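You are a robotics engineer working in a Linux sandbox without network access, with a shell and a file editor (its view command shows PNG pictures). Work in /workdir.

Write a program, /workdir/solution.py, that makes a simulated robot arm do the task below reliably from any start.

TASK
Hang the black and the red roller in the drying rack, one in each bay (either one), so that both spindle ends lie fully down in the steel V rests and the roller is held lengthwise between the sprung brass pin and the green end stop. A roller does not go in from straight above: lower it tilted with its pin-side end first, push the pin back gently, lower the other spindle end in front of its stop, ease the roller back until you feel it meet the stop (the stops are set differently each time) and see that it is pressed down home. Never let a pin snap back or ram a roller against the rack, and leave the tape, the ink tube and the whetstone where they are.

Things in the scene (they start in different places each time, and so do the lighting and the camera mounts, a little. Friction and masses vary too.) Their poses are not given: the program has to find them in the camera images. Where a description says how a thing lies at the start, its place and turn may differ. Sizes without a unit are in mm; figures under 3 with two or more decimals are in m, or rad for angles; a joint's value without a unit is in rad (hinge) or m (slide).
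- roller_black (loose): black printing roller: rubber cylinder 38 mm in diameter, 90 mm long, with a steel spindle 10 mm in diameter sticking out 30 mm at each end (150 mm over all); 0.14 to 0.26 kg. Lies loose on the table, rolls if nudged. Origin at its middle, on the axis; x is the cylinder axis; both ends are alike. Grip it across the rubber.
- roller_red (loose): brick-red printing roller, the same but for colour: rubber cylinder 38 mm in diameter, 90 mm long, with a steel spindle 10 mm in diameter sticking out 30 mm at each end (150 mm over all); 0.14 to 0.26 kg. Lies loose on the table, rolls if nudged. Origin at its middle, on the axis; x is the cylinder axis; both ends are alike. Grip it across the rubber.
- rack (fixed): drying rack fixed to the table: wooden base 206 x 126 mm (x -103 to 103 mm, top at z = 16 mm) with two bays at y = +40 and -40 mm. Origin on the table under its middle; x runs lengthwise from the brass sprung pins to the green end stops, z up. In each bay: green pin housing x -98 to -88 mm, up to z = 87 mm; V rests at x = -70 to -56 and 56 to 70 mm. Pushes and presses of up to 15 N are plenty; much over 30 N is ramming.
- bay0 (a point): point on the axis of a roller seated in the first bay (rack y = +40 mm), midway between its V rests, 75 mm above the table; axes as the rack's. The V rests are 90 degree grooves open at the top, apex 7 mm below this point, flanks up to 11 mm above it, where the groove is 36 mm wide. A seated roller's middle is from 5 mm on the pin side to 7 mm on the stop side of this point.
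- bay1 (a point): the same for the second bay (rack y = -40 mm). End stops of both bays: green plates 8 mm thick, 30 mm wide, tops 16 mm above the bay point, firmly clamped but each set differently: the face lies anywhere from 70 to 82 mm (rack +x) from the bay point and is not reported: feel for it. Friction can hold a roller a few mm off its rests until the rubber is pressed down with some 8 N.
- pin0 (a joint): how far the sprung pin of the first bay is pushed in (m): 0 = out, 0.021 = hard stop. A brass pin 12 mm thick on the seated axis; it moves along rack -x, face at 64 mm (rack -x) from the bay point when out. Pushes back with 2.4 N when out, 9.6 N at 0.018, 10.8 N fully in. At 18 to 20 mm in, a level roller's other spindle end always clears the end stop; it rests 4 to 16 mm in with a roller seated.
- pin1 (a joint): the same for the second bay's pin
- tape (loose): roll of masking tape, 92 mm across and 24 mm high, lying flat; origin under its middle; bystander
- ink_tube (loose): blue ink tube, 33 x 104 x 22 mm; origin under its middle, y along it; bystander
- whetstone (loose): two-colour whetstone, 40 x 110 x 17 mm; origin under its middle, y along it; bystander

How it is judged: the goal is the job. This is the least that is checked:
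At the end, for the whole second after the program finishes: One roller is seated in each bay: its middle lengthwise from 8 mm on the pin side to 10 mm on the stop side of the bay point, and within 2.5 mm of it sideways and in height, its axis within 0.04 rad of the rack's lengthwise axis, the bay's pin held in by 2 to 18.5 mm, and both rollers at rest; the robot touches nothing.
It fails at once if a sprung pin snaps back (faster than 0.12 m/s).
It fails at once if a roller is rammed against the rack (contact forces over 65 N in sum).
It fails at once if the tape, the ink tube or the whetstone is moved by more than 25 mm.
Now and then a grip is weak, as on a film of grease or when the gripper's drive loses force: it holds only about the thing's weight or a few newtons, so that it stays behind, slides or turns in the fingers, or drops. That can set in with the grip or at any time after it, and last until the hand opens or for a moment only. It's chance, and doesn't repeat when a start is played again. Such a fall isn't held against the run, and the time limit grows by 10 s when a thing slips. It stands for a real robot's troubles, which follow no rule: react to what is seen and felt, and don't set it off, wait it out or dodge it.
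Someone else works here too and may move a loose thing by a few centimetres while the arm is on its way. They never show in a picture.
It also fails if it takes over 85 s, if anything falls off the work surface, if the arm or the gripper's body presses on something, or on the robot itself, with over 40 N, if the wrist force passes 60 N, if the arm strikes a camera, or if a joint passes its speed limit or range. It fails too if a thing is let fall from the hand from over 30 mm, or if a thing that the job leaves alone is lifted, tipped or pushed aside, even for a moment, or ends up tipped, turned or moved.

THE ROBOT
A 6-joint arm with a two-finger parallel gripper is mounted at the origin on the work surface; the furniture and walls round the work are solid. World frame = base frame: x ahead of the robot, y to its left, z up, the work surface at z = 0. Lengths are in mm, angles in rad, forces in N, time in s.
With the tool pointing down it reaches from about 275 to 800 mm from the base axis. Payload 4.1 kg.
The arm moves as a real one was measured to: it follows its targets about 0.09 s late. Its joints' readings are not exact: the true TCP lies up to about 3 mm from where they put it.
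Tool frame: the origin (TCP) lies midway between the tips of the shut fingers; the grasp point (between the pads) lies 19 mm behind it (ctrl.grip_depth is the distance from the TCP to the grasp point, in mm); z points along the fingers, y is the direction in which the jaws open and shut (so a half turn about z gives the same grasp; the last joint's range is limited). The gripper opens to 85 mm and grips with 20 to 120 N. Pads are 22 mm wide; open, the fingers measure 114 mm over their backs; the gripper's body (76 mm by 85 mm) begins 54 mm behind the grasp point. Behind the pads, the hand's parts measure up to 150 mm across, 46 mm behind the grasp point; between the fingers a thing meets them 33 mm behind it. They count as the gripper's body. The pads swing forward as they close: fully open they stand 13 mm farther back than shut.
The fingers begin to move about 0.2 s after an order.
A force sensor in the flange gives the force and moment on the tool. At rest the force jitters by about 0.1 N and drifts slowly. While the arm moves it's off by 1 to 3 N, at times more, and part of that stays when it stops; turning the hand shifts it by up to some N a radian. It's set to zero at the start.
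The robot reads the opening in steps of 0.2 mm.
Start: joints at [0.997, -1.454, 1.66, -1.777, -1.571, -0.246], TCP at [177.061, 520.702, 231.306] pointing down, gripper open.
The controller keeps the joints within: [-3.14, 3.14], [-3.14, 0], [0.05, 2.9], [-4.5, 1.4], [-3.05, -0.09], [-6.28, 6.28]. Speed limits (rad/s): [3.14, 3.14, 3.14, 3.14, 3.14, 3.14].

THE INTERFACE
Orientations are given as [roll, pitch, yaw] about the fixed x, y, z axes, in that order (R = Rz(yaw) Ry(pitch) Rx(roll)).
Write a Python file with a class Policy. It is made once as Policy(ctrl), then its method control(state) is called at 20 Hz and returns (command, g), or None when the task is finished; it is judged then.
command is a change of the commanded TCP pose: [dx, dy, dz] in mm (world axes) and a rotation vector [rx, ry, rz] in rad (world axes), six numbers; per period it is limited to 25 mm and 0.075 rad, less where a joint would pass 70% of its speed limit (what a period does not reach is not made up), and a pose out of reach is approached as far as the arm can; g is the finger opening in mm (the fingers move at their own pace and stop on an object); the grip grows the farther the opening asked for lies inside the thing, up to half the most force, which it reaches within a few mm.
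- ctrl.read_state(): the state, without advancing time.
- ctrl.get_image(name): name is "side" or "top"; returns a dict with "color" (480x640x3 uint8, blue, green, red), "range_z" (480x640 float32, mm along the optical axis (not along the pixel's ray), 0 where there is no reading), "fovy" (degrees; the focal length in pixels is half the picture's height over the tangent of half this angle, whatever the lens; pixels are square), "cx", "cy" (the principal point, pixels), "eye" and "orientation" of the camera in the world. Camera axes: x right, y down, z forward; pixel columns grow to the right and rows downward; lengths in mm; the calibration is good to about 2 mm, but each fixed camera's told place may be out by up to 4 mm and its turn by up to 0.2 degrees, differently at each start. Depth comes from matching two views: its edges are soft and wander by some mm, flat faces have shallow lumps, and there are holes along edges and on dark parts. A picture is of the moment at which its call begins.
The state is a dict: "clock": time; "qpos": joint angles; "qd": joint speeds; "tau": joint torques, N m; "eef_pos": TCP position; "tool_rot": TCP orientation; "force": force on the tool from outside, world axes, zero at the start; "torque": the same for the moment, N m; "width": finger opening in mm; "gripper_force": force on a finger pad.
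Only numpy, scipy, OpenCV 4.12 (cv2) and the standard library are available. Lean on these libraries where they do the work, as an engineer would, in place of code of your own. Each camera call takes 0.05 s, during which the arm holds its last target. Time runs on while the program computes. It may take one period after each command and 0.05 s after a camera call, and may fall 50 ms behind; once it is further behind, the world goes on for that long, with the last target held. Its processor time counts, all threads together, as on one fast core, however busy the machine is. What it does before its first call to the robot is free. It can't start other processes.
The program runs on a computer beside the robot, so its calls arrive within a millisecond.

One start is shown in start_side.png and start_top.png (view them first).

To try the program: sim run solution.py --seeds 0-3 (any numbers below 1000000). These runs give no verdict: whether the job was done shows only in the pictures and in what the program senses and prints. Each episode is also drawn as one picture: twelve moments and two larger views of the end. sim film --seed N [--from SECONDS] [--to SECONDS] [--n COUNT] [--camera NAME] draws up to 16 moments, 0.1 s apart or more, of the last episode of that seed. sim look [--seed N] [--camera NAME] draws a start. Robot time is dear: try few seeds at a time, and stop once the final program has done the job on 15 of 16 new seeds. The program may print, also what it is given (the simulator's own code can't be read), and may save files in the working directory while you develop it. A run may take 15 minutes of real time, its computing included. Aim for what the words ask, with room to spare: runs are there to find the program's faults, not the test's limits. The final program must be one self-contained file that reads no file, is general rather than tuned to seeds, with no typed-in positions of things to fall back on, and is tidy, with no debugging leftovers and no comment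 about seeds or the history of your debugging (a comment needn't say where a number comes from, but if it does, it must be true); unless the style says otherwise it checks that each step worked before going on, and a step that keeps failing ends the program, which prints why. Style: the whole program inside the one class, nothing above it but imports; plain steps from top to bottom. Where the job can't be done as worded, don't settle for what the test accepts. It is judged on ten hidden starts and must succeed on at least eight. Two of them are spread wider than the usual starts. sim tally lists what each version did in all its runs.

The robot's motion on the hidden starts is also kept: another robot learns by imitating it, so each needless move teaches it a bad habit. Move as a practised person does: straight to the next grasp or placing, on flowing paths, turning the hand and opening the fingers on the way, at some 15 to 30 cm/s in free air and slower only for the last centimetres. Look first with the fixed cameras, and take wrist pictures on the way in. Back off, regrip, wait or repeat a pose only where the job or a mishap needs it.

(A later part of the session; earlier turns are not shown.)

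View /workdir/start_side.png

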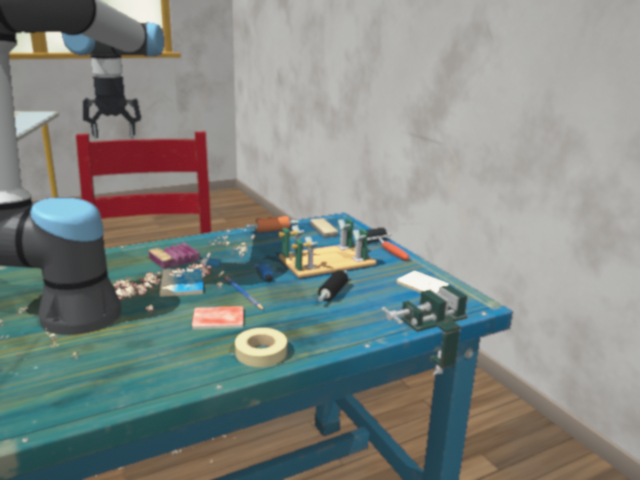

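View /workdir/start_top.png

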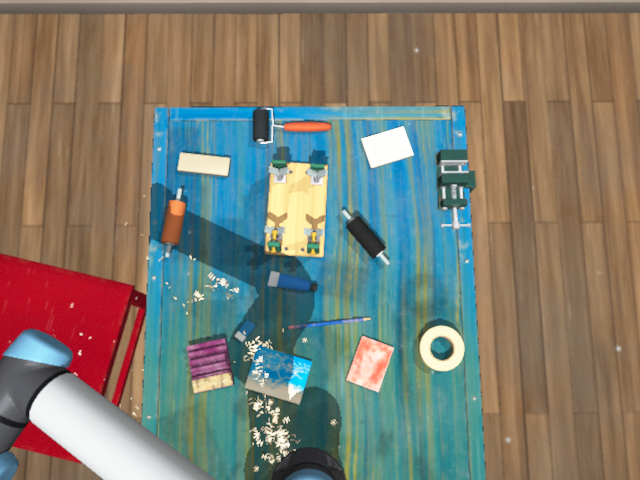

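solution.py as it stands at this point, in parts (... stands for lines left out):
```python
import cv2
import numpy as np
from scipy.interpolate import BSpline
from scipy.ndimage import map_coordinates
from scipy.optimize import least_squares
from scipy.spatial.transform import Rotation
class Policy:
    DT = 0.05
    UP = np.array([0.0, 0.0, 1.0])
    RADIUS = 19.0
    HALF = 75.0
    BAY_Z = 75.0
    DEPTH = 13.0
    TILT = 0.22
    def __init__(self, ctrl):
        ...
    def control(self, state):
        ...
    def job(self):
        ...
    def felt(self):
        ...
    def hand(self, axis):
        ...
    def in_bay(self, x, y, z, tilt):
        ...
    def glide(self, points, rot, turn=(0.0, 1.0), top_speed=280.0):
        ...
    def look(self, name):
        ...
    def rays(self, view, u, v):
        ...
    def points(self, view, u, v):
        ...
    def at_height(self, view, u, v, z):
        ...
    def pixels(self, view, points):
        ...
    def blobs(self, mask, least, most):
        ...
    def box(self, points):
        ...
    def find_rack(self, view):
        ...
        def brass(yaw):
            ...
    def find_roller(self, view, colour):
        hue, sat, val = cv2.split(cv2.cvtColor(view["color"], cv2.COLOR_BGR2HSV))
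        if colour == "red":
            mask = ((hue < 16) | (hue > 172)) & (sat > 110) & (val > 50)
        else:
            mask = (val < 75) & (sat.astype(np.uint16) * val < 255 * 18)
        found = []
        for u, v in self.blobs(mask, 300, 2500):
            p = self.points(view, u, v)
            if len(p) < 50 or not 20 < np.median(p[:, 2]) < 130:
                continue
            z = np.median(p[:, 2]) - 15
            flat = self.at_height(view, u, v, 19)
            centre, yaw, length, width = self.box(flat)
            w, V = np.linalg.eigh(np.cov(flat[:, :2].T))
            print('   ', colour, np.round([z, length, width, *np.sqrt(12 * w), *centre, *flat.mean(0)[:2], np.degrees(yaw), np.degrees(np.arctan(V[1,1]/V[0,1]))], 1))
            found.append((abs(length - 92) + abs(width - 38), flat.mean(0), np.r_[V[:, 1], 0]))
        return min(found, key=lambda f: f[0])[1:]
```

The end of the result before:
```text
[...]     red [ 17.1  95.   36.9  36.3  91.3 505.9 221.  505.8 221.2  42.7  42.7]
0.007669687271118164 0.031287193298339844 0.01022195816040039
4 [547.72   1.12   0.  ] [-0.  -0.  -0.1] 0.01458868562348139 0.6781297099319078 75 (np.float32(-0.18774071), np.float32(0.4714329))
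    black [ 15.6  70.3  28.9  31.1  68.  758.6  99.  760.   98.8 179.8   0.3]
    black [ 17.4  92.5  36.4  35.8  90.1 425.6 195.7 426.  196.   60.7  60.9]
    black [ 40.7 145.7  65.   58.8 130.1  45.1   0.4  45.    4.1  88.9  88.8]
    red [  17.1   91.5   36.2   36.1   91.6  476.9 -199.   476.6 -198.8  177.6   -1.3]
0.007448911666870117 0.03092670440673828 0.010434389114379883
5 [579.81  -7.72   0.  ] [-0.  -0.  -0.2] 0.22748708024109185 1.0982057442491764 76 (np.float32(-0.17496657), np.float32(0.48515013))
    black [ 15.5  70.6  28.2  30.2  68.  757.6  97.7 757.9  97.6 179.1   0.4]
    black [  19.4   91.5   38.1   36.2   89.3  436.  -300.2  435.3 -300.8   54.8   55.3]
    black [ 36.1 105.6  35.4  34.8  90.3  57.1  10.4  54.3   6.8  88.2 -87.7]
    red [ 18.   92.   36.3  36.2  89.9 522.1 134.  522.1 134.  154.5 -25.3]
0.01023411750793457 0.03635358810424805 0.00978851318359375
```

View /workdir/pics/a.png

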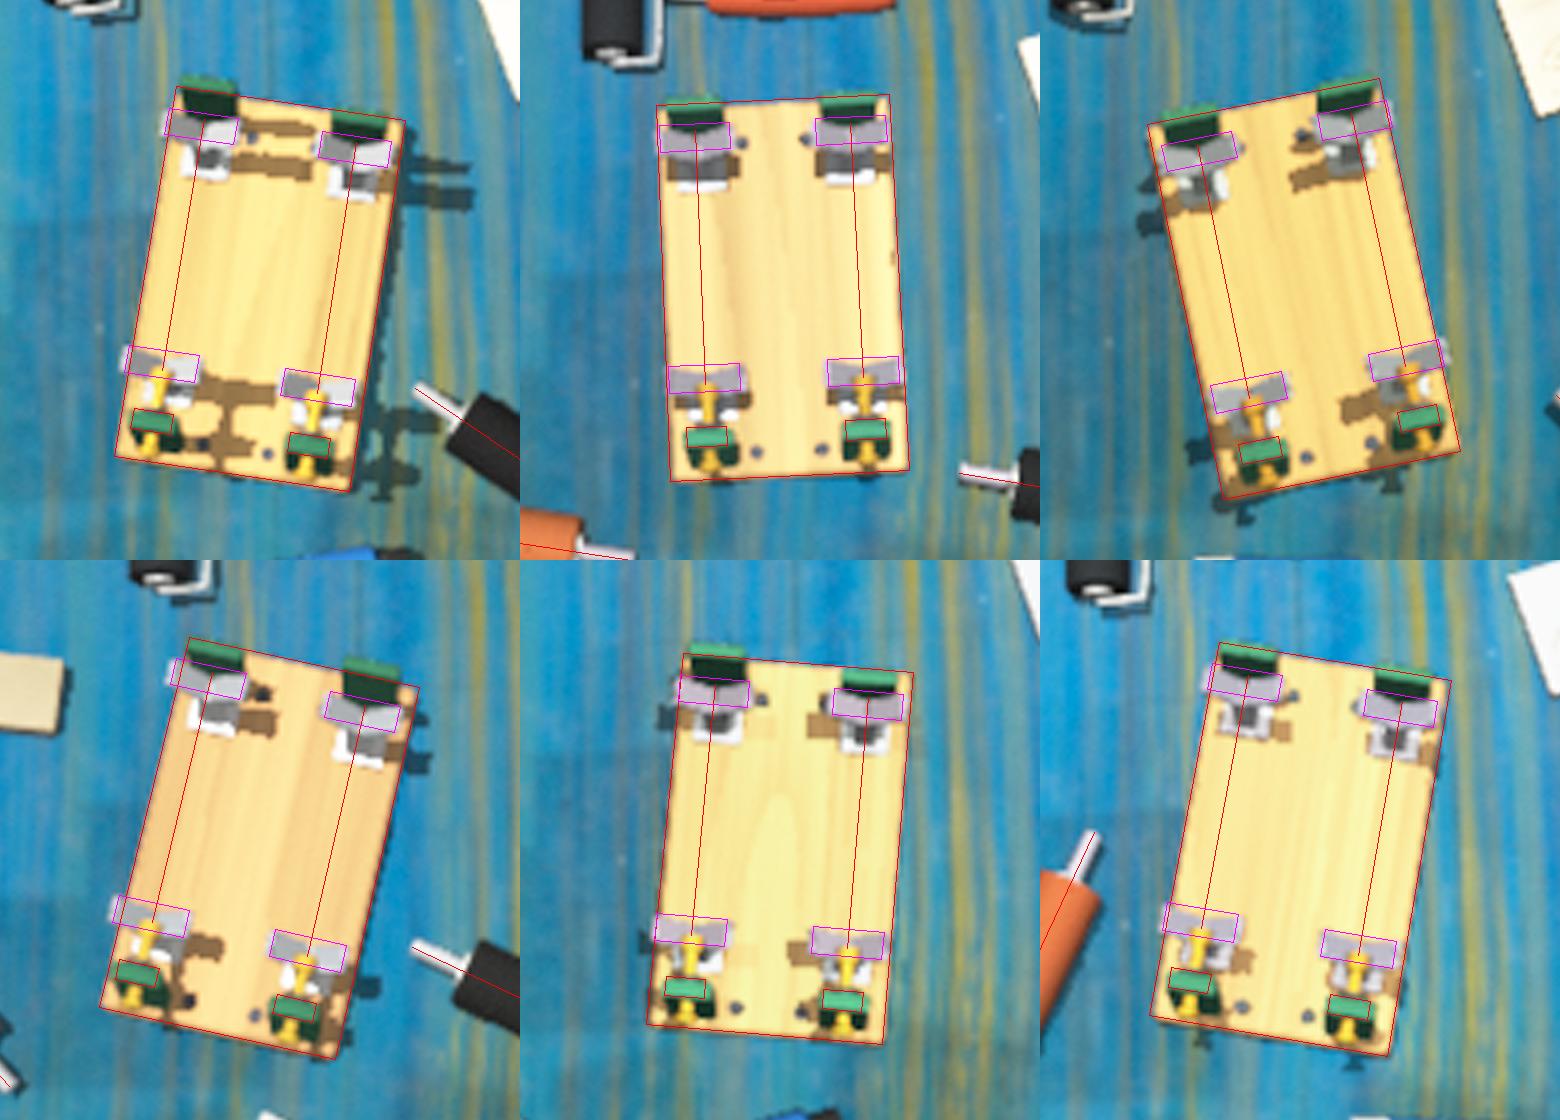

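```bash
cd /workdir; mkdir -p logs; cat > wrap.txt <<'E'

import pickle
_Base = Policy
class Policy(_Base):
    def __init__(s, ctrl):
        super().__init__(ctrl); s.L=[]; s.I=[]; s.n=0; s.last=None
    def control(s, st):
        r = super().control(st); s.n+=1
        s.L.append(dict(st, phase=s.phase, pos=s.pos.copy(), rot=s.rot.as_rotvec(), g=s.opening))
        if (s.phase in('approach','carry') and s.n%6==0) or s.phase!=s.last or r is None:
            s.I.append((st['clock'],s.phase,st['eef_pos'],s.ctrl.get_image('top'),s.ctrl.get_image('side')))
        s.last=s.phase
        if r is None:
            k=f'{s.rack_pos[0]:.0f}'; print('log',k)
            pickle.dump((s.L,s.I,s.rack_pos,s.rack_rot.as_rotvec()),open(f'/workdir/logs/{k}.pkl','wb'))
        return r
E
sed -i 's/            z = np.median(p\[:, 2\]) - 15/            if np.hypot(*p[0,:2])<250: continue\n&/' solution.py
cat solution.py wrap.txt > dev.py; sim run dev.py --seeds 0; ls pics logs
```

```text
seed 0: stopped at 34.25 s: the program stopped with an error, or used up its computing time (34.25 s)
  peaks (forces smoothed over 0.04 s; joint_speed as a share of its limit): {'wrist_N': 20.82, 'joint_speed': 0.51}
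  printed:
    Traceback (most recent call last):
      File "/workdir/dev.py", line 283, in control
        pickle.dump((s.L,s.I,s.rack_pos,s.rack_rot.as_rotvec()),open(f'/workdir/logs/{k}.pkl','wb'))
        ~~~~~~~~~~~^^^^^^^^^^^^^^^^^^^^^^^^^^^^^^^^^^^^^^^^^^^^^^^^^^^^^^^^^^^^^^^^^^^^^^^^^^^^^^^^^
    OSError: [Errno 27] File too large
        black [ 15.2  70.5  30.3  31.8  67.6 760.8  97.3 760.5  97.    0.9   1.3]
        black [  19.4   89.1   37.6   36.7   87.9  493.1 -106.8  493.  -106.3   64.7
       64.7]
        red [ 17.1  95.   36.9  36.3  91.3 505.9 221.  505.8 221.2  42.7  42.7]
    [580.27719478  41.46293928   0.        ] [-0.         -0.         -0.21448312] {'black': (array([ 493.03618807, -106.32837109,   19.        ]), array([0.42770276, 0.90391944, 0.        ])), 'red': (array([505.78482325, 221.21952418,  19.        ]), array([-0.73484032, -0.67824015,  0.        ]))}
    -75.34999999999985 -0.017529819136060578 2.1999999999999993 0
    -70.14999999999975 0.0 1.9999999999999993 0
    log 580
seed 0 drawn, picture: /workdir/pics/film_7_0.png
1 run
logs:
580.pkl

pics:
a.png
b.png
film_7_0.png
```

View /workdir/pics/film_7_0.png

```bash
cd /workdir; ls -la logs; python3 - <<'E'
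import pickle,pickletools,io
f=open('logs/580.pkl','rb')
u=pickle._Unpickler(f)
try: u.load()
except Exception as e: print(repr(e))
lists=[v for v in u.memo.values() if isinstance(v,list)]
L=lists[0]; I=[v for v in u.memo.values() if isinstance(v,tuple) and len(v)==5 and isinstance(v[1],str) and isinstance(v[3],dict)]
print(len(L),len(I))
import numpy as np
pickle.dump((L,np.array([580.277,41.463,0]),np.array([0,0,-0.21448])),open('logs/L580.pkl','wb')); pickle.dump(I,open('logs/I580.pkl','wb'))
E
cat > pl.py <<'E'
import pickle,sys,numpy as np
from scipy.spatial.transform import Rotation as R
np.set_printoptions(precision=2,suppress=True,linewidth=200,floatmode='fixed',sign=' ')
L,p,r=pickle.load(open(sys.argv[1],'rb'))[:3]; r=R.from_rotvec(r).inv()
a,b=float(sys.argv[2]),float(sys.argv[3]); st=int(sys.argv[4]) if len(sys.argv)>4 else 1
F=lambda v,n=1:' '.join(f'{x:7.{n}f}' for x in v)
for l in L[::st]:
    if a<=l['clock']<=b: print(f"{l['clock']:5.2f} {l['phase'][:8]:8}",F(r.apply(l['pos']-p)),'|',F(r.apply(l['eef_pos']-p)),'|',F(r.apply(l['force'])),'|',F(r.apply(l['torque']),2),'|',F([l['width'],l['gripper_force']]))
E
python3 pl.py logs/L580.pkl 0 18
```

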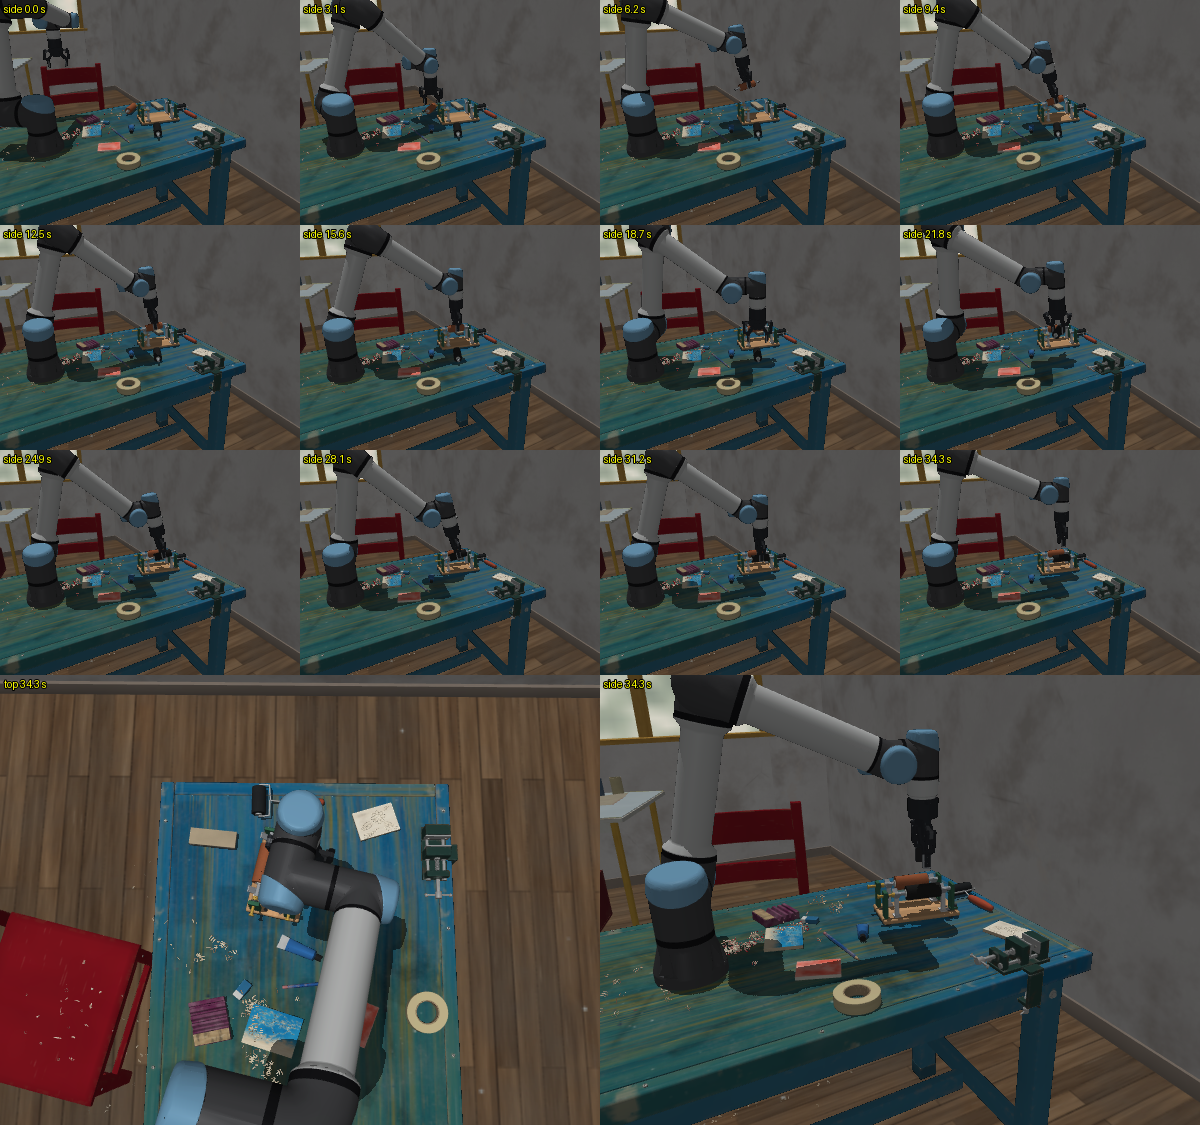

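```text
total 65544
drwxr-xr-x 2 agent agent     4096 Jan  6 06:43 .
drwxr-xr-x 5 agent agent     4096 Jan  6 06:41 ..
-rw-r--r-- 1 agent agent 67108864 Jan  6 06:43 580.pkl
EOFError()
569 15
 0.00 approach  -494.1   381.3   230.9 |  -496.0   382.4   231.3 |     0.0     0.0     0.0 |    0.00   -0.00    0.00 |    85.3     0.0
 0.20 approach  -490.2   379.1   230.1 |  -495.8   382.4   231.3 |    -1.1     0.3    -0.3 |    0.03    0.09   -0.00 |    85.3     0.0
 0.25 approach  -484.5   375.8   228.9 |  -494.7   381.7   231.1 |    -1.1     0.3    -0.1 |    0.06    0.14    0.00 |    85.3     0.0
 0.30 approach  -476.8   371.3   227.3 |  -491.9   380.1   230.4 |    -1.9    -0.1     0.4 |    0.03    0.16    0.00 |    85.3     0.0
 0.35 approach  -467.2   365.8   225.2 |  -487.3   377.4   229.5 |    -1.8     1.5     0.7 |    0.07    0.16    0.01 |    85.3     0.0
 0.40 approach  -455.7   359.2   222.8 |  -480.7   373.7   228.1 |    -1.8     0.6     0.7 |    0.08    0.16    0.02 |    79.9     0.0
 0.55 approach  -443.8   352.3   220.3 |  -466.7   365.6   225.1 |    -3.8     1.8    -0.3 |    0.22    0.44   -0.00 |    70.0     0.0
 0.60 approach  -431.9   345.4   217.8 |  -460.3   362.0   223.9 |    -2.6     0.9     0.3 |    0.16    0.25   -0.01 |    70.0     0.0
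 0.65 approach  -420.0   338.5   215.2 |  -450.1   356.1   221.7 |    -1.5     1.5     0.5 |    0.07    0.11    0.00 |    70.0     0.0
 0.70 approach  -408.1   331.6   212.7 |  -438.6   349.4   219.2 |    -1.4     0.1    -0.3 |    0.01    0.04    0.00 |    70.0     0.0
 0.75 approach  -396.1   324.7   210.2 |  -426.8   342.6   216.7 |    -1.3    -0.3     0.5 |    0.01    0.02    0.01 |    70.0     0.0
 0.80 approach  -384.2   317.8   207.7 |  -414.8   335.7   214.2 |    -0.9     0.5    -0.5 |    0.02    0.01   -0.00 |    70.0     0.0
 0.95 approach  -372.3   310.9   205.2 |  -395.6   324.4   210.1 |    -3.6     1.2     0.2 |    0.22    0.44   -0.02 |    70.0     0.0
 1.00 approach  -360.4   304.0   202.7 |  -388.9   320.7   208.9 |    -2.1     1.6    -0.3 |    0.15    0.25    0.00 |    70.0     0.0
 1.05 approach  -348.5   297.1   200.1 |  -378.6   314.8   206.6 |    -0.9     0.6    -0.3 |    0.06    0.09   -0.02 |    70.0     0.0
 1.10 approach  -336.5   290.2   197.6 |  -367.1   308.1   204.1 |    -0.3     0.4    -0.6 |    0.04    0.02    0.00 |    70.0     0.0
 1.15 approach  -324.6   283.3   195.1 |  -355.3   301.2   201.6 |     0.4     0.2    -0.4 |   -0.00    0.00   -0.01 |    70.0     0.0
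 1.20 approach  -312.7   276.4   192.6 |  -343.3   294.3   199.1 |     0.8     1.3    -0.8 |    0.00   -0.02   -0.01 |    70.0     0.0
 1.35 approach  -300.8   269.5   190.1 |  -324.1   283.0   195.0 |    -3.1     1.7     0.1 |    0.23    0.42    0.01 |    70.0     0.0
 1.40 approach  -288.9   262.6   187.5 |  -317.4   279.3   193.7 |    -1.7     2.8    -0.4 |    0.17    0.21   -0.00 |    70.0     0.0
 1.45 approach  -277.0   255.7   184.8 |  -307.1   273.4   191.5 |     0.0    -0.3    -0.2 |    0.04    0.05    0.01 |    70.0     0.0
 1.50 approach  -265.1   248.9   182.1 |  -295.6   266.8   189.0 |     0.3     1.5    -0.3 |    0.04    0.01   -0.00 |    70.0     0.0
 1.55 approach  -253.2   242.0   179.2 |  -283.7   259.9   186.4 |     0.6     0.7    -0.3 |   -0.01   -0.02   -0.01 |    70.0     0.0
 1.60 approach  -241.4   235.2   176.2 |  -271.8   253.1   183.7 |     0.9     1.3    -0.5 |    0.01   -0.04   -0.00 |    70.0     0.0
 1.75 approach  -229.6   228.3   173.1 |  -252.7   241.7   179.0 |    -1.6     2.5    -0.3 |    0.23    0.35   -0.01 |    70.0     0.0
 1.80 approach  -217.8   221.5   169.8 |  -246.0   238.1   177.5 |    -0.7     0.9     0.2 |    0.11    0.16   -0.01 |    70.0     0.0
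 1.85 approach  -206.0   214.7   166.3 |  -235.8   232.2   174.9 |     1.6     0.3    -0.3 |    0.03    0.02   -0.01 |    70.0     0.0
 1.90 approach  -194.3   208.0   162.7 |  -224.4   225.7   171.8 |     2.0    -0.3    -0.1 |   -0.01   -0.04   -0.02 |    70.0     0.0
 1.95 approach  -182.7   201.2   158.8 |  -212.7   218.9   168.4 |     2.8     0.6    -0.7 |    0.01   -0.06   -0.01 |    70.0     0.0
 2.00 approach  -171.2   194.6   154.5 |  -201.0   212.1   164.8 |     1.5    -0.3    -0.3 |   -0.03   -0.06   -0.01 |    70.0     0.0
 2.15 approach  -159.7   187.9   149.9 |  -182.3   200.9   158.4 |    -1.6     2.1     0.0 |    0.22    0.34   -0.01 |    70.0     0.0
 2.20 approach  -148.4   181.4   144.8 |  -175.7   197.4   156.3 |    -0.9     0.8     0.8 |    0.15    0.19    0.00 |    70.0     0.0
 2.25 approach  -137.4   175.0   138.9 |  -165.8   191.8   152.5 |     1.5    -0.0     1.0 |    0.02   -0.01   -0.01 |    70.0     0.0
 2.30 approach  -126.9   169.0   132.0 |  -154.8   185.5   147.8 |     1.6     0.7     0.6 |    0.01   -0.05   -0.01 |    70.0     0.0
 2.35 approach  -117.5   163.5   123.3 |  -143.7   179.0   142.2 |     2.7    -0.8    -0.4 |   -0.05   -0.12   -0.02 |    70.0     0.0
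 2.40 approach  -111.4   160.0   111.4 |  -132.9   172.8   135.8 |     2.5    -0.3    -0.1 |   -0.06   -0.14   -0.02 |    70.0     0.0
 2.55 approach  -111.0   159.8    97.4 |  -117.3   163.3   122.5 |     0.9     0.2     2.7 |    0.09    0.11   -0.01 |    70.0     0.0
 2.60 approach  -111.0   159.8    84.4 |  -113.6   161.9   116.4 |     3.2    -1.3     2.5 |   -0.07   -0.22   -0.00 |    70.0     0.0
 2.65 approach  -111.0   159.8    72.4 |  -111.4   160.6   105.1 |     3.6    -0.9     0.5 |   -0.08   -0.19   -0.01 |    70.0     0.0
 2.70 approach  -111.0   159.8    61.4 |  -110.9   160.0    92.2 |     2.3    -0.2    -1.4 |   -0.05   -0.11   -0.01 |    70.0     0.0
 2.75 approach  -111.0   159.8    51.3 |  -110.9   159.8    79.5 |     2.4    -0.0    -1.0 |   -0.03   -0.09   -0.02 |    70.0     0.0
 2.80 approach  -111.0   159.8    42.3 |  -111.0   159.8    67.9 |     3.1    -0.7    -1.3 |   -0.03   -0.08    0.01 |    70.0     0.0
 2.95 approach  -111.0   159.8    34.3 |  -111.3   159.7    50.7 |     2.7    -0.1     2.4 |    0.00   -0.07   -0.02 |    70.0     0.0
 3.00 approach  -111.0   159.8    27.3 |  -110.7   160.0    46.2 |     2.7    -1.2     1.2 |    0.00   -0.11   -0.03 |    70.0     0.0
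 3.05 approach  -111.0   159.8    21.2 |  -110.8   159.9    39.0 |     3.3    -0.7     0.0 |    0.01   -0.11   -0.01 |    70.0     0.0
 3.10 approach  -111.0   159.8    16.2 |  -111.0   159.8    31.6 |     2.7     0.2    -0.3 |   -0.02   -0.09   -0.01 |    70.0     0.0
 3.15 approach  -111.0   159.8    12.2 |  -111.1   159.8    24.9 |     2.6    -0.8    -1.3 |   -0.03   -0.08   -0.02 |    70.0     0.0
 3.20 approach  -111.0   159.8     9.2 |  -111.1   159.7    19.3 |     2.1    -0.9    -0.6 |   -0.02   -0.07   -0.01 |    70.0     0.0
 3.35 approach  -111.0   159.8     7.2 |  -111.2   159.7    12.0 |     2.1    -0.7     1.1 |   -0.03   -0.06   -0.01 |    70.0     0.0
 3.40 approach  -111.0   159.8     6.1 |  -111.0   159.8    10.5 |     1.9    -0.6     0.5 |   -0.03   -0.07   -0.02 |    70.0     0.0
 3.45 approach  -111.0   159.8     6.0 |  -111.0   159.8     8.5 |     1.7    -0.5    -0.0 |   -0.02   -0.06   -0.02 |    70.0     0.0
 3.50 close     -111.0   159.8     6.0 |  -111.1   159.8     6.9 |     1.7     0.2    -0.3 |    0.00   -0.04   -0.01 |    70.0     0.0
 3.65 close     -111.0   159.8     6.0 |  -111.1   159.8     6.0 |     1.6    -0.1    -0.1 |   -0.02   -0.06   -0.01 |    70.0     0.0
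 3.70 close     -111.0   159.8     6.0 |  -111.1   159.8     6.0 |     1.6    -0.1    -0.2 |   -0.02   -0.06   -0.02 |    70.0     0.0
 3.75 close     -111.0   159.8     6.0 |  -111.1   159.8     6.0 |     1.8    -0.1    -0.5 |   -0.00   -0.07   -0.01 |    70.0     0.0
 3.80 close     -111.0   159.8     6.0 |  -111.1   159.8     6.0 |     1.7    -0.1    -0.3 |   -0.01   -0.07   -0.02 |    70.0     0.0
 3.85 close     -111.0   159.8     6.0 |  -111.0   159.8     6.0 |     1.6    -0.1    -0.3 |   -0.01   -0.06   -0.02 |    64.3     0.0
 3.90 close     -111.0   159.8     6.0 |  -111.1   159.8     6.0 |     1.9    -0.4    -0.4 |   -0.01   -0.08   -0.02 |    57.0     0.0
 3.95 close     -111.0   159.8     6.0 |  -111.1   159.8     6.0 |     1.8    -0.1    -0.3 |   -0.02   -0.06   -0.01 |    49.5     0.0
 4.00 close     -111.0   159.8     6.0 |  -111.1   159.9     6.0 |     0.3     1.4     0.2 |    0.23    0.12   -0.00 |    42.0     0.2
 4.05 close     -111.0   159.8     6.0 |  -111.0   159.8     6.2 |     0.8    -1.5     4.9 |   -0.41    0.13   -0.02 |    36.2    59.5
 4.10 close     -111.0   159.8     6.0 |  -110.9   159.9     6.2 |     0.1    -0.9     4.4 |   -0.21    0.36   -0.01 |    36.2    59.3
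 4.15 close     -111.0   159.8     6.0 |  -110.9   159.8     6.3 |    -0.2    -0.5     4.5 |   -0.21    0.34   -0.02 |    36.2    59.3
 4.20 close     -111.0   159.8     6.0 |  -110.9   159.8     6.2 |     0.1    -0.6     4.4 |   -0.18    0.34   -0.00 |    36.2    59.3
 4.25 close     -111.0   159.8     6.0 |  -110.9   159.8     6.2 |     0.2    -0.5     4.4 |   -0.19    0.35   -0.00 |    36.2    59.3
 4.30 close     -111.0   159.8     6.0 |  -110.9   159.8     6.2 |     0.1    -0.6     4.5 |   -0.18    0.35   -0.01 |    36.2    59.3
 4.35 close     -111.0   159.8     6.0 |  -110.9   159.8     6.2 |     0.2    -0.8     4.5 |   -0.18    0.35   -0.01 |    36.2    59.3
 4.40 close     -111.0   159.8     6.0 |  -111.0   159.9     6.2 |    -0.0    -0.6     4.6 |   -0.21    0.34   -0.01 |    36.2    59.3
 4.45 close     -111.0   159.8     6.0 |  -110.9   159.9     6.3 |     0.1    -0.6     4.4 |   -0.20    0.34   -0.02 |    36.2    59.3
 4.50 carry     -111.0   159.8     8.2 |  -110.9   159.9     6.3 |     0.3    -0.6     4.4 |   -0.20    0.34    0.01 |    36.2    59.3
 4.65 carry     -111.0   159.7    12.7 |  -111.0   159.8     6.4 |     2.7     0.7    -2.2 |    0.09   -0.24   -0.01 |    36.2    60.0
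 4.70 carry     -110.9   159.6    19.5 |  -111.3   159.7     7.4 |     1.6    -0.0    -3.5 |   -0.00   -0.06   -0.02 |    36.2    60.1
 4.85 carry     -110.6   159.4    28.5 |  -111.1   159.7    12.9 |     2.5    -0.9    -5.2 |   -0.02   -0.10   -0.03 |    36.2    60.1
 4.90 carry     -110.1   158.9    38.7 |  -111.4   159.4    16.5 |     2.3    -0.5    -5.1 |   -0.01   -0.04   -0.02 |    36.2    60.1
 4.95 carry     -109.3   158.2    48.9 |  -111.2   159.3    23.5 |     2.4    -0.1    -4.5 |   -0.01   -0.09   -0.01 |    36.2    60.1
 5.00 carry     -108.3   157.3    59.1 |  -110.7   159.0    32.7 |     2.4    -0.6    -3.3 |   -0.00   -0.07   -0.01 |    36.2    60.1
 5.05 carry     -107.0   156.1    69.1 |  -109.9   158.5    42.7 |     2.3    -0.5    -2.9 |    0.01   -0.09   -0.02 |    36.2    60.1
 5.10 carry     -105.3   154.5    79.1 |  -108.9   157.8    52.9 |     1.2    -0.3    -3.3 |    0.03   -0.05    0.00 |    36.2    60.1
 5.25 carry     -103.3   152.6    89.0 |  -106.8   156.1    69.6 |     2.0    -1.1    -5.4 |    0.06   -0.01   -0.00 |    36.2    60.1
 5.30 carry     -100.7   150.3    98.6 |  -106.4   155.0    74.7 |     2.7     0.4    -5.7 |    0.05    0.00   -0.02 |    36.2    60.1
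 5.35 carry      -97.7   147.5   108.0 |  -104.6   153.5    83.2 |     2.5     0.1    -2.0 |    0.05   -0.05   -0.03 |    36.2    60.1
 5.40 carry      -94.0   144.1   117.0 |  -102.2   151.5    92.8 |     2.0    -0.0    -3.9 |    0.02   -0.05   -0.01 |    36.2    60.1
 5.45 carry      -89.7   140.1   125.4 |   -99.3   149.0   102.3 |     2.2    -0.2    -1.8 |    0.01   -0.01   -0.02 |    36.2    60.1
 5.50 carry      -84.7   135.5   133.0 |   -95.9   146.0   111.5 |     2.2    -1.0    -2.5 |   -0.00    0.01   -0.01 |    36.2    60.0
 5.65 carry      -79.0   130.3   139.7 |   -89.5   140.0   125.7 |     1.7     0.4    -4.2 |    0.14    0.19    0.01 |    36.2    60.1
 5.70 carry      -72.6   124.4   145.2 |   -86.9   137.3   129.5 |     2.8    -0.4    -3.6 |    0.05    0.16   -0.02 |    36.2    60.1
 5.75 carry      -65.8   118.1   149.5 |   -82.1   133.0   135.6 |     3.6    -1.0    -1.6 |    0.01    0.09   -0.04 |    36.2    60.0
 5.80 carry      -58.6   111.5   152.5 |   -76.1   127.7   141.6 |     3.7    -1.2    -1.3 |   -0.04    0.10   -0.02 |    36.2    60.0
 5.85 carry      -51.2   104.7   154.4 |   -69.5   121.7   146.6 |     4.2    -1.7    -1.5 |   -0.08    0.11   -0.04 |    36.2    60.0
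 5.90 carry      -43.7    97.8   155.2 |   -62.6   115.3   150.4 |     3.9    -3.7    -0.1 |   -0.13    0.14   -0.05 |    36.2    60.0
 6.05 carry      -36.2    90.8   155.6 |   -51.1   104.4   154.1 |     2.5    -0.4    -1.8 |    0.19    0.46    0.00 |    36.2    60.0
 6.10 carry      -28.6    83.9   155.8 |   -46.8   100.6   154.7 |     3.6    -0.7    -1.2 |    0.06    0.35   -0.02 |    36.2    60.0
 6.15 carry      -21.1    76.9   155.8 |   -40.2    94.7   155.2 |     4.4    -2.2    -0.7 |   -0.04    0.22   -0.06 |    36.2    60.0
 6.20 carry      -13.5    70.0   155.4 |   -33.0    87.9   155.5 |     5.0    -3.4    -1.0 |   -0.14    0.22   -0.08 |    36.2    60.0
 6.25 carry       -6.0    63.1   154.6 |   -25.5    81.0   155.5 |     4.1    -3.7    -1.0 |   -0.13    0.25   -0.09 |    36.2    60.0
 6.30 carry        1.4    56.2   153.1 |   -18.0    74.1   155.4 |     4.1    -4.6    -0.9 |   -0.13    0.26   -0.07 |    36.2    60.0
 6.45 carry        8.7    49.5   150.5 |    -6.0    62.7   154.1 |     2.7    -1.9    -0.7 |    0.18    0.60   -0.01 |    36.2    60.1
 6.50 carry       15.3    43.4   145.7 |    -1.7    59.1   153.4 |     3.0    -3.6    -0.5 |    0.03    0.43   -0.05 |    36.2    60.1
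 6.55 carry       19.0    40.0   137.1 |     4.7    53.4   151.6 |     4.0    -4.9    -0.2 |   -0.12    0.31   -0.07 |    36.2    60.1
 6.60 carry       19.0    40.0   127.0 |    11.3    47.4   147.9 |     6.1    -6.2     0.9 |   -0.32    0.07   -0.12 |    36.2    60.1
 6.65 carry       19.0    40.0   118.0 |    16.3    42.8   141.3 |     7.7    -6.4     0.1 |   -0.41   -0.03   -0.14 |    36.2    60.1
 6.70 carry       19.0    40.0   110.0 |    18.5    40.6   132.5 |     7.4    -4.9    -0.5 |   -0.25    0.13   -0.12 |    36.2    60.1
 6.85 carry       19.0    40.0   103.0 |    18.7    39.9   117.2 |     5.3    -4.4     1.1 |   -0.15    0.25   -0.09 |    36.2    60.1
 6.90 carry       19.0    40.0    96.9 |    19.2    40.0   113.3 |     5.1    -4.8     2.4 |   -0.13    0.18   -0.08 |    36.2    60.1
 6.95 carry       19.0    40.0    91.9 |    19.1    40.0   106.9 |     4.8    -4.9    -0.4 |   -0.15    0.30   -0.10 |    36.2    60.1
 7.00 carry       19.0    40.0    87.9 |    18.9    40.0   100.4 |     5.0    -4.4    -1.8 |   -0.15    0.34   -0.10 |    36.2    60.1
 7.05 carry       19.0    40.0    84.9 |    18.8    40.0    94.8 |     5.3    -5.2    -1.2 |   -0.14    0.34   -0.10 |    36.2    60.1
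 7.10 carry       19.0    40.0    82.8 |    18.8    40.0    90.1 |     5.0    -3.9    -1.1 |   -0.11    0.33   -0.08 |    36.2    60.1
 7.25 carry       19.0    40.0    81.8 |    18.8    40.0    84.4 |     5.5    -4.2    -1.1 |   -0.13    0.26   -0.09 |    36.2    60.1
 7.30 carry       19.0    40.0    81.7 |    18.9    40.0    83.5 |     5.8    -4.7    -1.2 |   -0.15    0.25   -0.10 |    36.2    60.1
< truncated lines 117-190 >
...1.7    40.0    81.7 |   -10.2    39.9    82.8 |    22.7    -3.7    -0.7 |    0.13   -4.29   -0.10 |    36.2    60.4
11.35 back       -11.5    40.0    81.7 |   -10.2    39.9    82.8 |    22.6    -3.7    -0.8 |    0.13   -4.29   -0.10 |    36.2    60.4
11.50 back       -11.2    40.0    81.7 |   -10.2    39.8    82.8 |    22.1    -3.6    -0.9 |    0.11   -4.19   -0.10 |    36.2    60.4
11.55 back       -11.0    40.0    81.7 |   -10.1    39.8    82.8 |    21.2    -3.5    -0.7 |    0.08   -3.87   -0.11 |    36.2    60.4
11.60 back       -10.7    40.0    81.7 |   -10.0    39.8    82.7 |    19.4    -4.0    -0.7 |    0.02   -3.50   -0.10 |    36.2    60.4
11.65 back       -10.5    40.0    81.7 |    -9.9    39.8    82.5 |    18.0    -4.0    -0.4 |   -0.07   -3.10   -0.11 |    36.2    60.4
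11.70 back       -10.2    40.0    81.7 |    -9.8    39.8    82.4 |    16.7    -4.5    -0.9 |   -0.10   -2.73   -0.10 |    36.2    60.4
11.75 back       -10.0    40.0    81.7 |    -9.7    39.9    82.3 |    16.4    -4.7    -0.7 |   -0.10   -2.56   -0.11 |    36.2    60.4
11.80 back        -9.7    40.0    81.7 |    -9.5    39.9    82.3 |    16.3    -4.3    -0.7 |   -0.11   -2.53   -0.12 |    36.2    60.4
11.85 level       -9.7    40.0    80.9 |    -9.2    39.9    82.3 |    15.9    -4.6    -0.8 |   -0.11   -2.50   -0.11 |    36.2    60.4
12.00 level       -9.7    40.0    80.2 |    -8.9    39.9    82.2 |    16.2    -4.5    -0.8 |   -0.11   -2.53   -0.13 |    36.2    60.4
12.05 level       -9.6    40.0    79.4 |    -8.9    39.9    81.8 |    15.7    -4.5    -1.3 |   -0.10   -2.50   -0.10 |    36.2    60.4
12.10 level       -9.6    40.0    78.6 |    -8.9    39.9    81.1 |    15.8    -4.6    -1.3 |   -0.11   -2.48   -0.11 |    36.2    60.4
12.15 level       -9.6    40.0    77.9 |    -8.8    39.9    80.4 |    16.4    -4.4    -1.3 |   -0.11   -2.52   -0.09 |    36.2    60.3
12.20 level       -9.6    40.0    77.1 |    -8.8    39.9    79.6 |    15.8    -4.3    -1.2 |   -0.09   -2.51   -0.10 |    36.2    60.3
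12.25 level       -9.6    40.0    76.4 |    -8.8    39.9    78.8 |    15.3    -3.7    -1.3 |   -0.07   -2.53   -0.10 |    36.2    60.3
12.30 level       -9.7    40.0    75.6 |    -8.8    39.9    78.1 |    14.8    -3.9    -1.8 |   -0.07   -2.55   -0.09 |    36.2    60.3
12.35 level       -9.7    40.0    74.8 |    -8.8    39.9    77.3 |    15.3    -3.8    -1.4 |   -0.08   -2.56   -0.10 |    36.2    60.3
12.40 level       -9.7    40.0    74.1 |    -8.8    39.9    76.5 |    14.7    -4.3    -1.8 |   -0.10   -2.60   -0.09 |    36.2    60.3
12.45 level       -9.8    40.0    73.3 |    -8.8    39.9    75.8 |    15.1    -4.3    -1.8 |   -0.08   -2.61   -0.10 |    36.2    60.3
12.50 level       -9.8    40.0    72.6 |    -8.9    39.9    75.0 |    16.3    -3.9    -1.9 |   -0.07   -2.68   -0.12 |    36.2    60.3
12.55 level       -9.9    40.0    71.8 |    -8.9    39.9    74.2 |    15.8    -3.9    -1.8 |   -0.08   -2.68   -0.10 |    36.2    60.3
12.60 level      -10.0    40.0    71.0 |    -8.9    39.9    73.4 |    16.1    -3.7    -2.1 |   -0.08   -2.71   -0.10 |    36.2    60.3
12.65 level      -10.0    40.0    70.3 |    -9.0    39.9    72.7 |    15.8    -4.0    -2.4 |   -0.10   -2.72   -0.08 |    36.2    60.3
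12.70 level      -10.1    40.0    69.5 |    -9.0    39.9    71.9 |    15.7    -4.3    -2.7 |   -0.08   -2.73   -0.10 |    36.2    60.3
12.75 level      -10.2    40.0    68.8 |    -9.1    39.9    71.1 |    15.1    -4.2    -2.3 |   -0.07   -2.77   -0.09 |    36.2    60.3
12.80 level      -10.3    40.0    68.0 |    -9.2    39.9    70.3 |    15.9    -3.5    -3.0 |   -0.08   -2.81   -0.09 |    36.2    60.3
12.85 level      -10.4    40.0    67.3 |    -9.3    39.9    69.6 |    15.5    -4.3    -2.8 |   -0.08   -2.83   -0.10 |    36.2    60.3
12.90 level      -10.5    40.0    66.5 |    -9.4    39.9    68.8 |    15.6    -4.4    -3.1 |   -0.10   -2.83   -0.07 |    36.2    60.3
12.95 level      -10.6    40.0    65.8 |    -9.5    39.9    68.0 |    15.7    -5.0    -3.1 |   -0.10   -2.87   -0.09 |    36.2    60.3
13.00 level      -10.7    40.0    65.0 |    -9.6    39.9    67.3 |    16.1    -4.6    -3.3 |   -0.10   -2.89   -0.10 |    36.2    60.3
13.05 ease       -10.3    40.0    65.0 |    -9.7    39.9    66.5 |    16.0    -4.6    -3.4 |   -0.09   -2.93   -0.10 |    36.2    60.3
13.20 ease        -9.9    40.0    65.0 |    -9.7    39.9    65.4 |    15.3    -4.1    -2.9 |   -0.06   -2.86   -0.08 |    36.2    60.3
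13.25 ease        -9.5    40.0    65.0 |    -9.7    39.9    65.3 |    14.3    -4.3    -3.3 |   -0.07   -2.66   -0.08 |    36.2    60.3
13.30 ease        -9.1    40.0    65.0 |    -9.4    39.9    65.3 |    14.3    -4.8    -3.8 |   -0.08   -2.63   -0.07 |    36.2    60.3
13.35 ease        -8.7    40.0    65.0 |    -9.0    39.9    65.3 |    13.8    -4.6    -3.1 |   -0.09   -2.55   -0.08 |    36.2    60.3
13.40 ease        -8.3    40.0    65.0 |    -8.6    39.9    65.3 |    13.2    -4.5    -3.3 |   -0.07   -2.51   -0.07 |    36.2    60.3
13.45 ease        -7.9    40.0    65.0 |    -8.3    39.9    65.3 |    12.7    -4.1    -3.0 |   -0.07   -2.45   -0.07 |    36.2    60.3
13.50 ease        -7.5    40.0    65.0 |    -7.9    39.9    65.2 |    12.7    -4.2    -3.3 |   -0.07   -2.42   -0.05 |    36.2    60.3
13.55 ease        -7.1    40.0    65.0 |    -7.5    39.9    65.2 |    12.5    -4.0    -3.4 |   -0.08   -2.35   -0.07 |    36.2    60.3
13.60 ease        -6.7    40.0    65.0 |    -7.1    39.9    65.2 |    12.4    -4.4    -3.3 |   -0.06   -2.29   -0.06 |    36.2    60.3
13.65 ease        -6.3    40.0    65.0 |    -6.8    39.9    65.2 |    12.3    -4.5    -3.6 |   -0.07   -2.24   -0.08 |    36.2    60.3
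13.70 ease        -5.9    40.0    65.0 |    -6.4    39.9    65.2 |    12.4    -4.5    -3.5 |   -0.07   -2.17   -0.07 |    36.2    60.3
13.75 ease        -5.5    40.0    65.0 |    -6.0    39.9    65.2 |    12.1    -4.4    -3.4 |   -0.07   -2.13   -0.06 |    36.2    60.3
13.80 ease        -5.1    40.0    65.0 |    -5.6    39.9    65.2 |    12.0    -4.5    -3.3 |   -0.07   -2.08   -0.08 |    36.2    60.3
13.85 ease        -4.7    40.0    65.0 |    -5.2    39.9    65.2 |    11.7    -4.2    -3.2 |   -0.08   -2.02   -0.06 |    36.2    60.3
13.90 ease        -4.3    40.0    65.0 |    -4.9    39.9    65.2 |    11.2    -4.1    -3.0 |   -0.05   -1.98   -0.07 |    36.2    60.3
13.95 ease        -3.9    40.0    65.0 |    -4.5    39.9    65.1 |    10.5    -4.1    -3.1 |   -0.06   -1.91   -0.06 |    36.2    60.3
14.00 ease        -3.5    40.0    65.0 |    -4.1    39.9    65.1 |    10.9    -3.8    -2.9 |   -0.07   -1.85   -0.05 |    36.2    60.3
14.05 ease        -3.1    40.0    65.0 |    -3.7    39.9    65.1 |    10.3    -3.8    -3.2 |   -0.07   -1.81   -0.05 |    36.2    60.3
14.10 ease        -2.7    40.0    65.0 |    -3.4    40.0    65.1 |    10.2    -3.9    -2.7 |   -0.07   -1.75   -0.06 |    36.2    60.3
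14.15 ease        -2.3    40.0    65.0 |    -3.0    40.0    65.1 |    10.0    -3.6    -3.2 |   -0.06   -1.69   -0.07 |    36.2    60.3
14.20 ease        -1.9    40.0    65.0 |    -2.6    39.9    65.1 |    10.1    -4.0    -3.1 |   -0.07   -1.64   -0.07 |    36.2    60.3
14.25 ease        -1.5    40.0    65.0 |    -2.2    39.9    65.1 |     9.8    -4.1    -2.8 |   -0.05   -1.57   -0.06 |    36.2    60.3
14.30 ease        -1.1    40.0    65.0 |    -1.8    40.0    65.1 |     9.6    -4.0    -3.0 |   -0.07   -1.53   -0.07 |    36.2    60.3
14.35 ease        -0.7    40.0    65.0 |    -1.5    40.0    65.0 |     9.6    -4.3    -3.0 |   -0.05   -1.48   -0.06 |    36.2    60.3
14.40 ease        -0.3    40.0    65.0 |    -1.1    40.0    65.1 |     8.3    -4.6    -2.2 |   -0.12   -1.04   -0.08 |    36.2    60.3
14.45 press       -0.3    40.0    64.8 |    -0.9    40.0    65.0 |     1.7    -5.5     2.2 |   -0.32    0.51   -0.11 |    36.2    60.7
14.60 press       -0.3    40.0    64.6 |    -0.8    40.0    64.9 |    -3.5    -6.2     5.8 |   -0.59    1.88   -0.14 |    36.2    61.0
14.65 press       -0.3    40.0    64.4 |    -0.8    40.0    64.9 |    -4.8    -6.8     8.0 |   -0.67    2.23   -0.14 |    36.2    61.3
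14.70 press       -0.3    40.0    64.2 |    -0.8    40.0    64.8 |    -6.1    -7.1    10.9 |   -0.78    2.60   -0.14 |    36.2    61.5
14.75 hold        -0.3    40.0    64.2 |    -0.7    40.0    64.8 |    -7.8    -7.5    13.4 |   -0.83    3.00   -0.15 |    36.2    61.8
14.90 hold        -0.3    40.0    64.2 |    -0.7    40.0    64.8 |    -9.0    -7.6    15.4 |   -0.90    3.29   -0.15 |    36.2    62.0
14.95 hold        -0.3    40.0    64.2 |    -0.7    40.0    64.8 |    -8.9    -7.5    15.0 |   -0.90    3.30   -0.16 |    36.2    62.0
15.00 hold        -0.3    40.0    64.2 |    -0.7    40.0    64.8 |    -8.8    -7.6    15.1 |   -0.90    3.28   -0.16 |    36.2    62.0
15.05 hold        -0.3    40.0    64.2 |    -0.7    40.0    64.8 |    -8.7    -7.6    15.3 |   -0.90    3.29   -0.16 |    36.2    62.0
15.10 open        -0.3    40.0    64.2 |    -0.7    40.0    64.8 |    -8.6    -7.3    15.2 |   -0.90    3.29   -0.17 |    36.2    62.0
15.25 open        -0.3    40.0    64.2 |    -0.7    40.0    64.8 |    -8.8    -7.4    15.4 |   -0.89    3.28   -0.16 |    36.2    62.0
15.30 open        -0.3    40.0    64.2 |    -0.7    40.0    64.8 |    -8.6    -7.5    15.1 |   -0.89    3.29   -0.15 |    36.2    62.0
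15.35 open        -0.3    40.0    64.2 |    -0.7    40.0    64.8 |    -8.8    -7.7    15.4 |   -0.88    3.28   -0.15 |    36.2    62.0
15.40 open        -0.3    40.0    64.2 |    -0.7    40.0    64.8 |    -8.8    -7.5    15.1 |   -0.89    3.30   -0.14 |    36.2    62.0
15.45 open        -0.3    40.0    64.2 |    -0.5    40.0    64.5 |     5.6    -4.3     0.2 |   -0.15   -0.23   -0.05 |    42.2     0.0
15.50 open        -0.3    40.0    64.2 |    -0.4    40.0    64.4 |     5.1    -5.0    -0.1 |   -0.17   -0.17   -0.06 |    49.5     0.0
15.55 open        -0.3    40.0    64.2 |    -0.4    40.0    64.3 |     4.9    -5.2    -0.3 |   -0.18   -0.18   -0.06 |    55.4     0.0
15.60 open        -0.3    40.0    64.2 |    -0.3    40.0    64.2 |     5.0    -5.3     0.1 |   -0.17   -0.18   -0.06 |    55.9     0.0
15.65 open        -0.3    40.0    64.2 |    -0.4    40.0    64.2 |     5.2    -5.1    -0.2 |   -0.16   -0.19   -0.08 |    55.9     0.0
15.70 approach    -0.4    40.0    66.4 |    -0.4    40.0    64.2 |     4.9    -4.9    -0.0 |   -0.16   -0.17   -0.06 |    55.9     0.0
15.85 approach    -0.4    39.9    70.9 |    -0.4    40.0    64.3 |     5.0    -4.7    -0.6 |   -0.16   -0.18   -0.06 |    55.9     0.0
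15.90 approach    -0.5    39.5    77.7 |    -0.5    40.0    65.6 |     5.2    -4.4    -1.5 |   -0.16   -0.18   -0.07 |    55.9     0.0
15.95 approach    -0.7    38.8    85.6 |    -0.6    39.9    68.8 |     5.3    -3.9    -1.6 |   -0.13   -0.20   -0.06 |    55.9     0.0
16.00 approach    -1.0    37.7    93.5 |    -0.7    39.6    74.1 |     5.2    -4.4    -0.7 |   -0.15   -0.19   -0.06 |    55.9     0.0
16.15 approach    -1.4    36.1   101.2 |    -0.5    38.8    86.1 |     5.4    -4.2    -2.9 |   -0.12   -0.20   -0.06 |    55.9     0.0
16.20 approach    -1.9    34.0   108.9 |    -1.2    38.1    90.0 |     5.4    -4.8    -2.3 |   -0.14   -0.17   -0.06 |    55.9     0.0
16.25 approach    -2.7    31.2   116.3 |    -1.4    36.8    96.7 |     5.7    -4.9    -0.4 |   -0.12   -0.20   -0.08 |    55.9     0.0
16.30 approach    -3.5    27.9   123.5 |    -1.7    35.0   104.4 |     5.8    -5.0    -0.9 |   -0.14   -0.20   -0.07 |    55.9     0.0
16.35 approach    -4.6    23.8   130.2 |    -2.3    32.7   111.9 |     5.0    -5.0    -0.1 |   -0.13   -0.18   -0.04 |    55.9     0.0
16.40 approach    -5.9    19.0   136.4 |    -3.0    29.7   119.3 |     4.8    -5.0    -0.4 |   -0.12   -0.20   -0.06 |    55.9     0.0
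16.55 approach    -7.3    13.6   142.0 |    -4.5    23.6   130.7 |     5.7    -2.4    -1.9 |    0.04   -0.24   -0.06 |    61.9     0.0
16.60 approach    -8.9     7.5   146.9 |    -5.6    20.9   133.7 |     5.3    -3.3    -1.1 |   -0.01   -0.20   -0.06 |    68.7     0.0
16.65 approach   -10.6     0.9   150.9 |    -6.7    16.4   138.7 |     5.6    -3.5    -0.3 |   -0.06   -0.21   -0.06 |    70.0     0.0
16.70 approach   -12.5    -6.1   154.2 |    -8.0    10.8   143.8 |     4.5    -3.1    -0.1 |   -0.08   -0.18   -0.06 |    70.0     0.0
16.75 approach   -14.4   -13.4   156.8 |    -9.6     4.6   148.4 |     4.9    -3.4     0.1 |   -0.11   -0.18   -0.05 |    70.0     0.0
16.80 approach   -16.4   -20.9   158.6 |   -11.4    -2.2   152.2 |     5.7    -3.1     0.2 |   -0.11   -0.19   -0.07 |    70.0     0.0
16.95 approach   -18.4   -28.5   159.9 |   -14.3   -13.7   157.0 |     5.9    -2.3    -1.2 |    0.13   -0.24   -0.08 |    70.0     0.0
17.00 approach   -20.4   -36.1   160.6 |   -15.6   -17.9   157.8 |     5.5    -2.4    -0.2 |    0.04   -0.23   -0.06 |    70.0     0.0
17.05 approach   -22.4   -43.8   160.9 |   -17.3   -24.4   159.1 |     5.7    -2.5     0.6 |   -0.03   -0.19   -0.05 |    70.0     0.0
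17.10 approach   -24.4   -51.5   160.7 |   -19.2   -31.8   160.1 |     5.7    -2.3     0.1 |   -0.10   -0.17   -0.03 |    70.0     0.0
17.15 approach   -26.5   -59.2   160.2 |   -21.2   -39.4   160.6 |     4.0    -2.0     0.4 |   -0.07   -0.15   -0.04 |    70.0     0.0
17.20 approach   -28.5   -66.8   159.4 |   -23.2   -47.1   160.7 |     4.9    -2.7    -0.3 |   -0.08   -0.16   -0.05 |    70.0     0.0
17.35 approach   -30.5   -74.4   158.5 |   -26.5   -59.5   160.2 |     4.8     0.2    -0.3 |    0.20   -0.21   -0.04 |    70.0     0.0
17.40 approach   -32.5   -82.1   157.5 |   -27.6   -63.8   159.8 |     3.6    -0.5    -0.3 |    0.09   -0.18   -0.03 |    70.0     0.0
17.45 approach   -34.5   -89.7   156.3 |   -29.3   -70.3   159.1 |     3.2    -1.7    -1.0 |   -0.02   -0.11   -0.03 |    70.0     0.0
17.50 approach   -36.5   -97.2   154.9 |   -31.3   -77.7   158.1 |     3.4    -0.8    -0.5 |   -0.06   -0.15   -0.02 |    70.0     0.0
17.55 approach   -38.5  -104.8   153.3 |   -33.3   -85.3   156.9 |     3.1     0.1    -1.1 |   -0.02   -0.11   -0.02 |    70.0     0.0
17.60 approach   -40.4  -112.2   151.4 |   -35.3   -92.9   155.7 |     2.6    -0.0    -1.5 |   -0.01   -0.11   -0.02 |    70.0     0.0
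17.75 approach   -42.4  -119.6   149.2 |   -38.5  -105.1   153.2 |     2.2     2.3     0.3 |    0.28   -0.12   -0.04 |    70.0     0.0
17.80 approach   -44.3  -126.9   146.7 |   -39.5  -109.3   152.2 |     2.7     1.2     0.9 |    0.15   -0.13   -0.03 |    70.0     0.0
17.85 approach   -46.2  -134.0   143.7 |   -41.2  -115.6   150.4 |     2.3     1.3    -0.7 |    0.04   -0.10   -0.01 |    70.0     0.0
17.90 approach   -48.0  -140.9   140.2 |   -43.1  -122.7   148.1 |     1.7     1.0    -0.3 |    0.02   -0.06   -0.01 |    70.0     0.0
17.95 approach   -49.7  -147.4   136.0 |   -45.0  -129.9   145.3 |     1.0     1.2     1.2 |   -0.01   -0.04    0.00 |    70.0     0.0
18.00 approach   -51.2  -153.3   130.9 |   -46.8  -136.9   142.1 |     0.5     0.8     0.2 |    0.01   -0.03   -0.00 |    70.0     0.0
```

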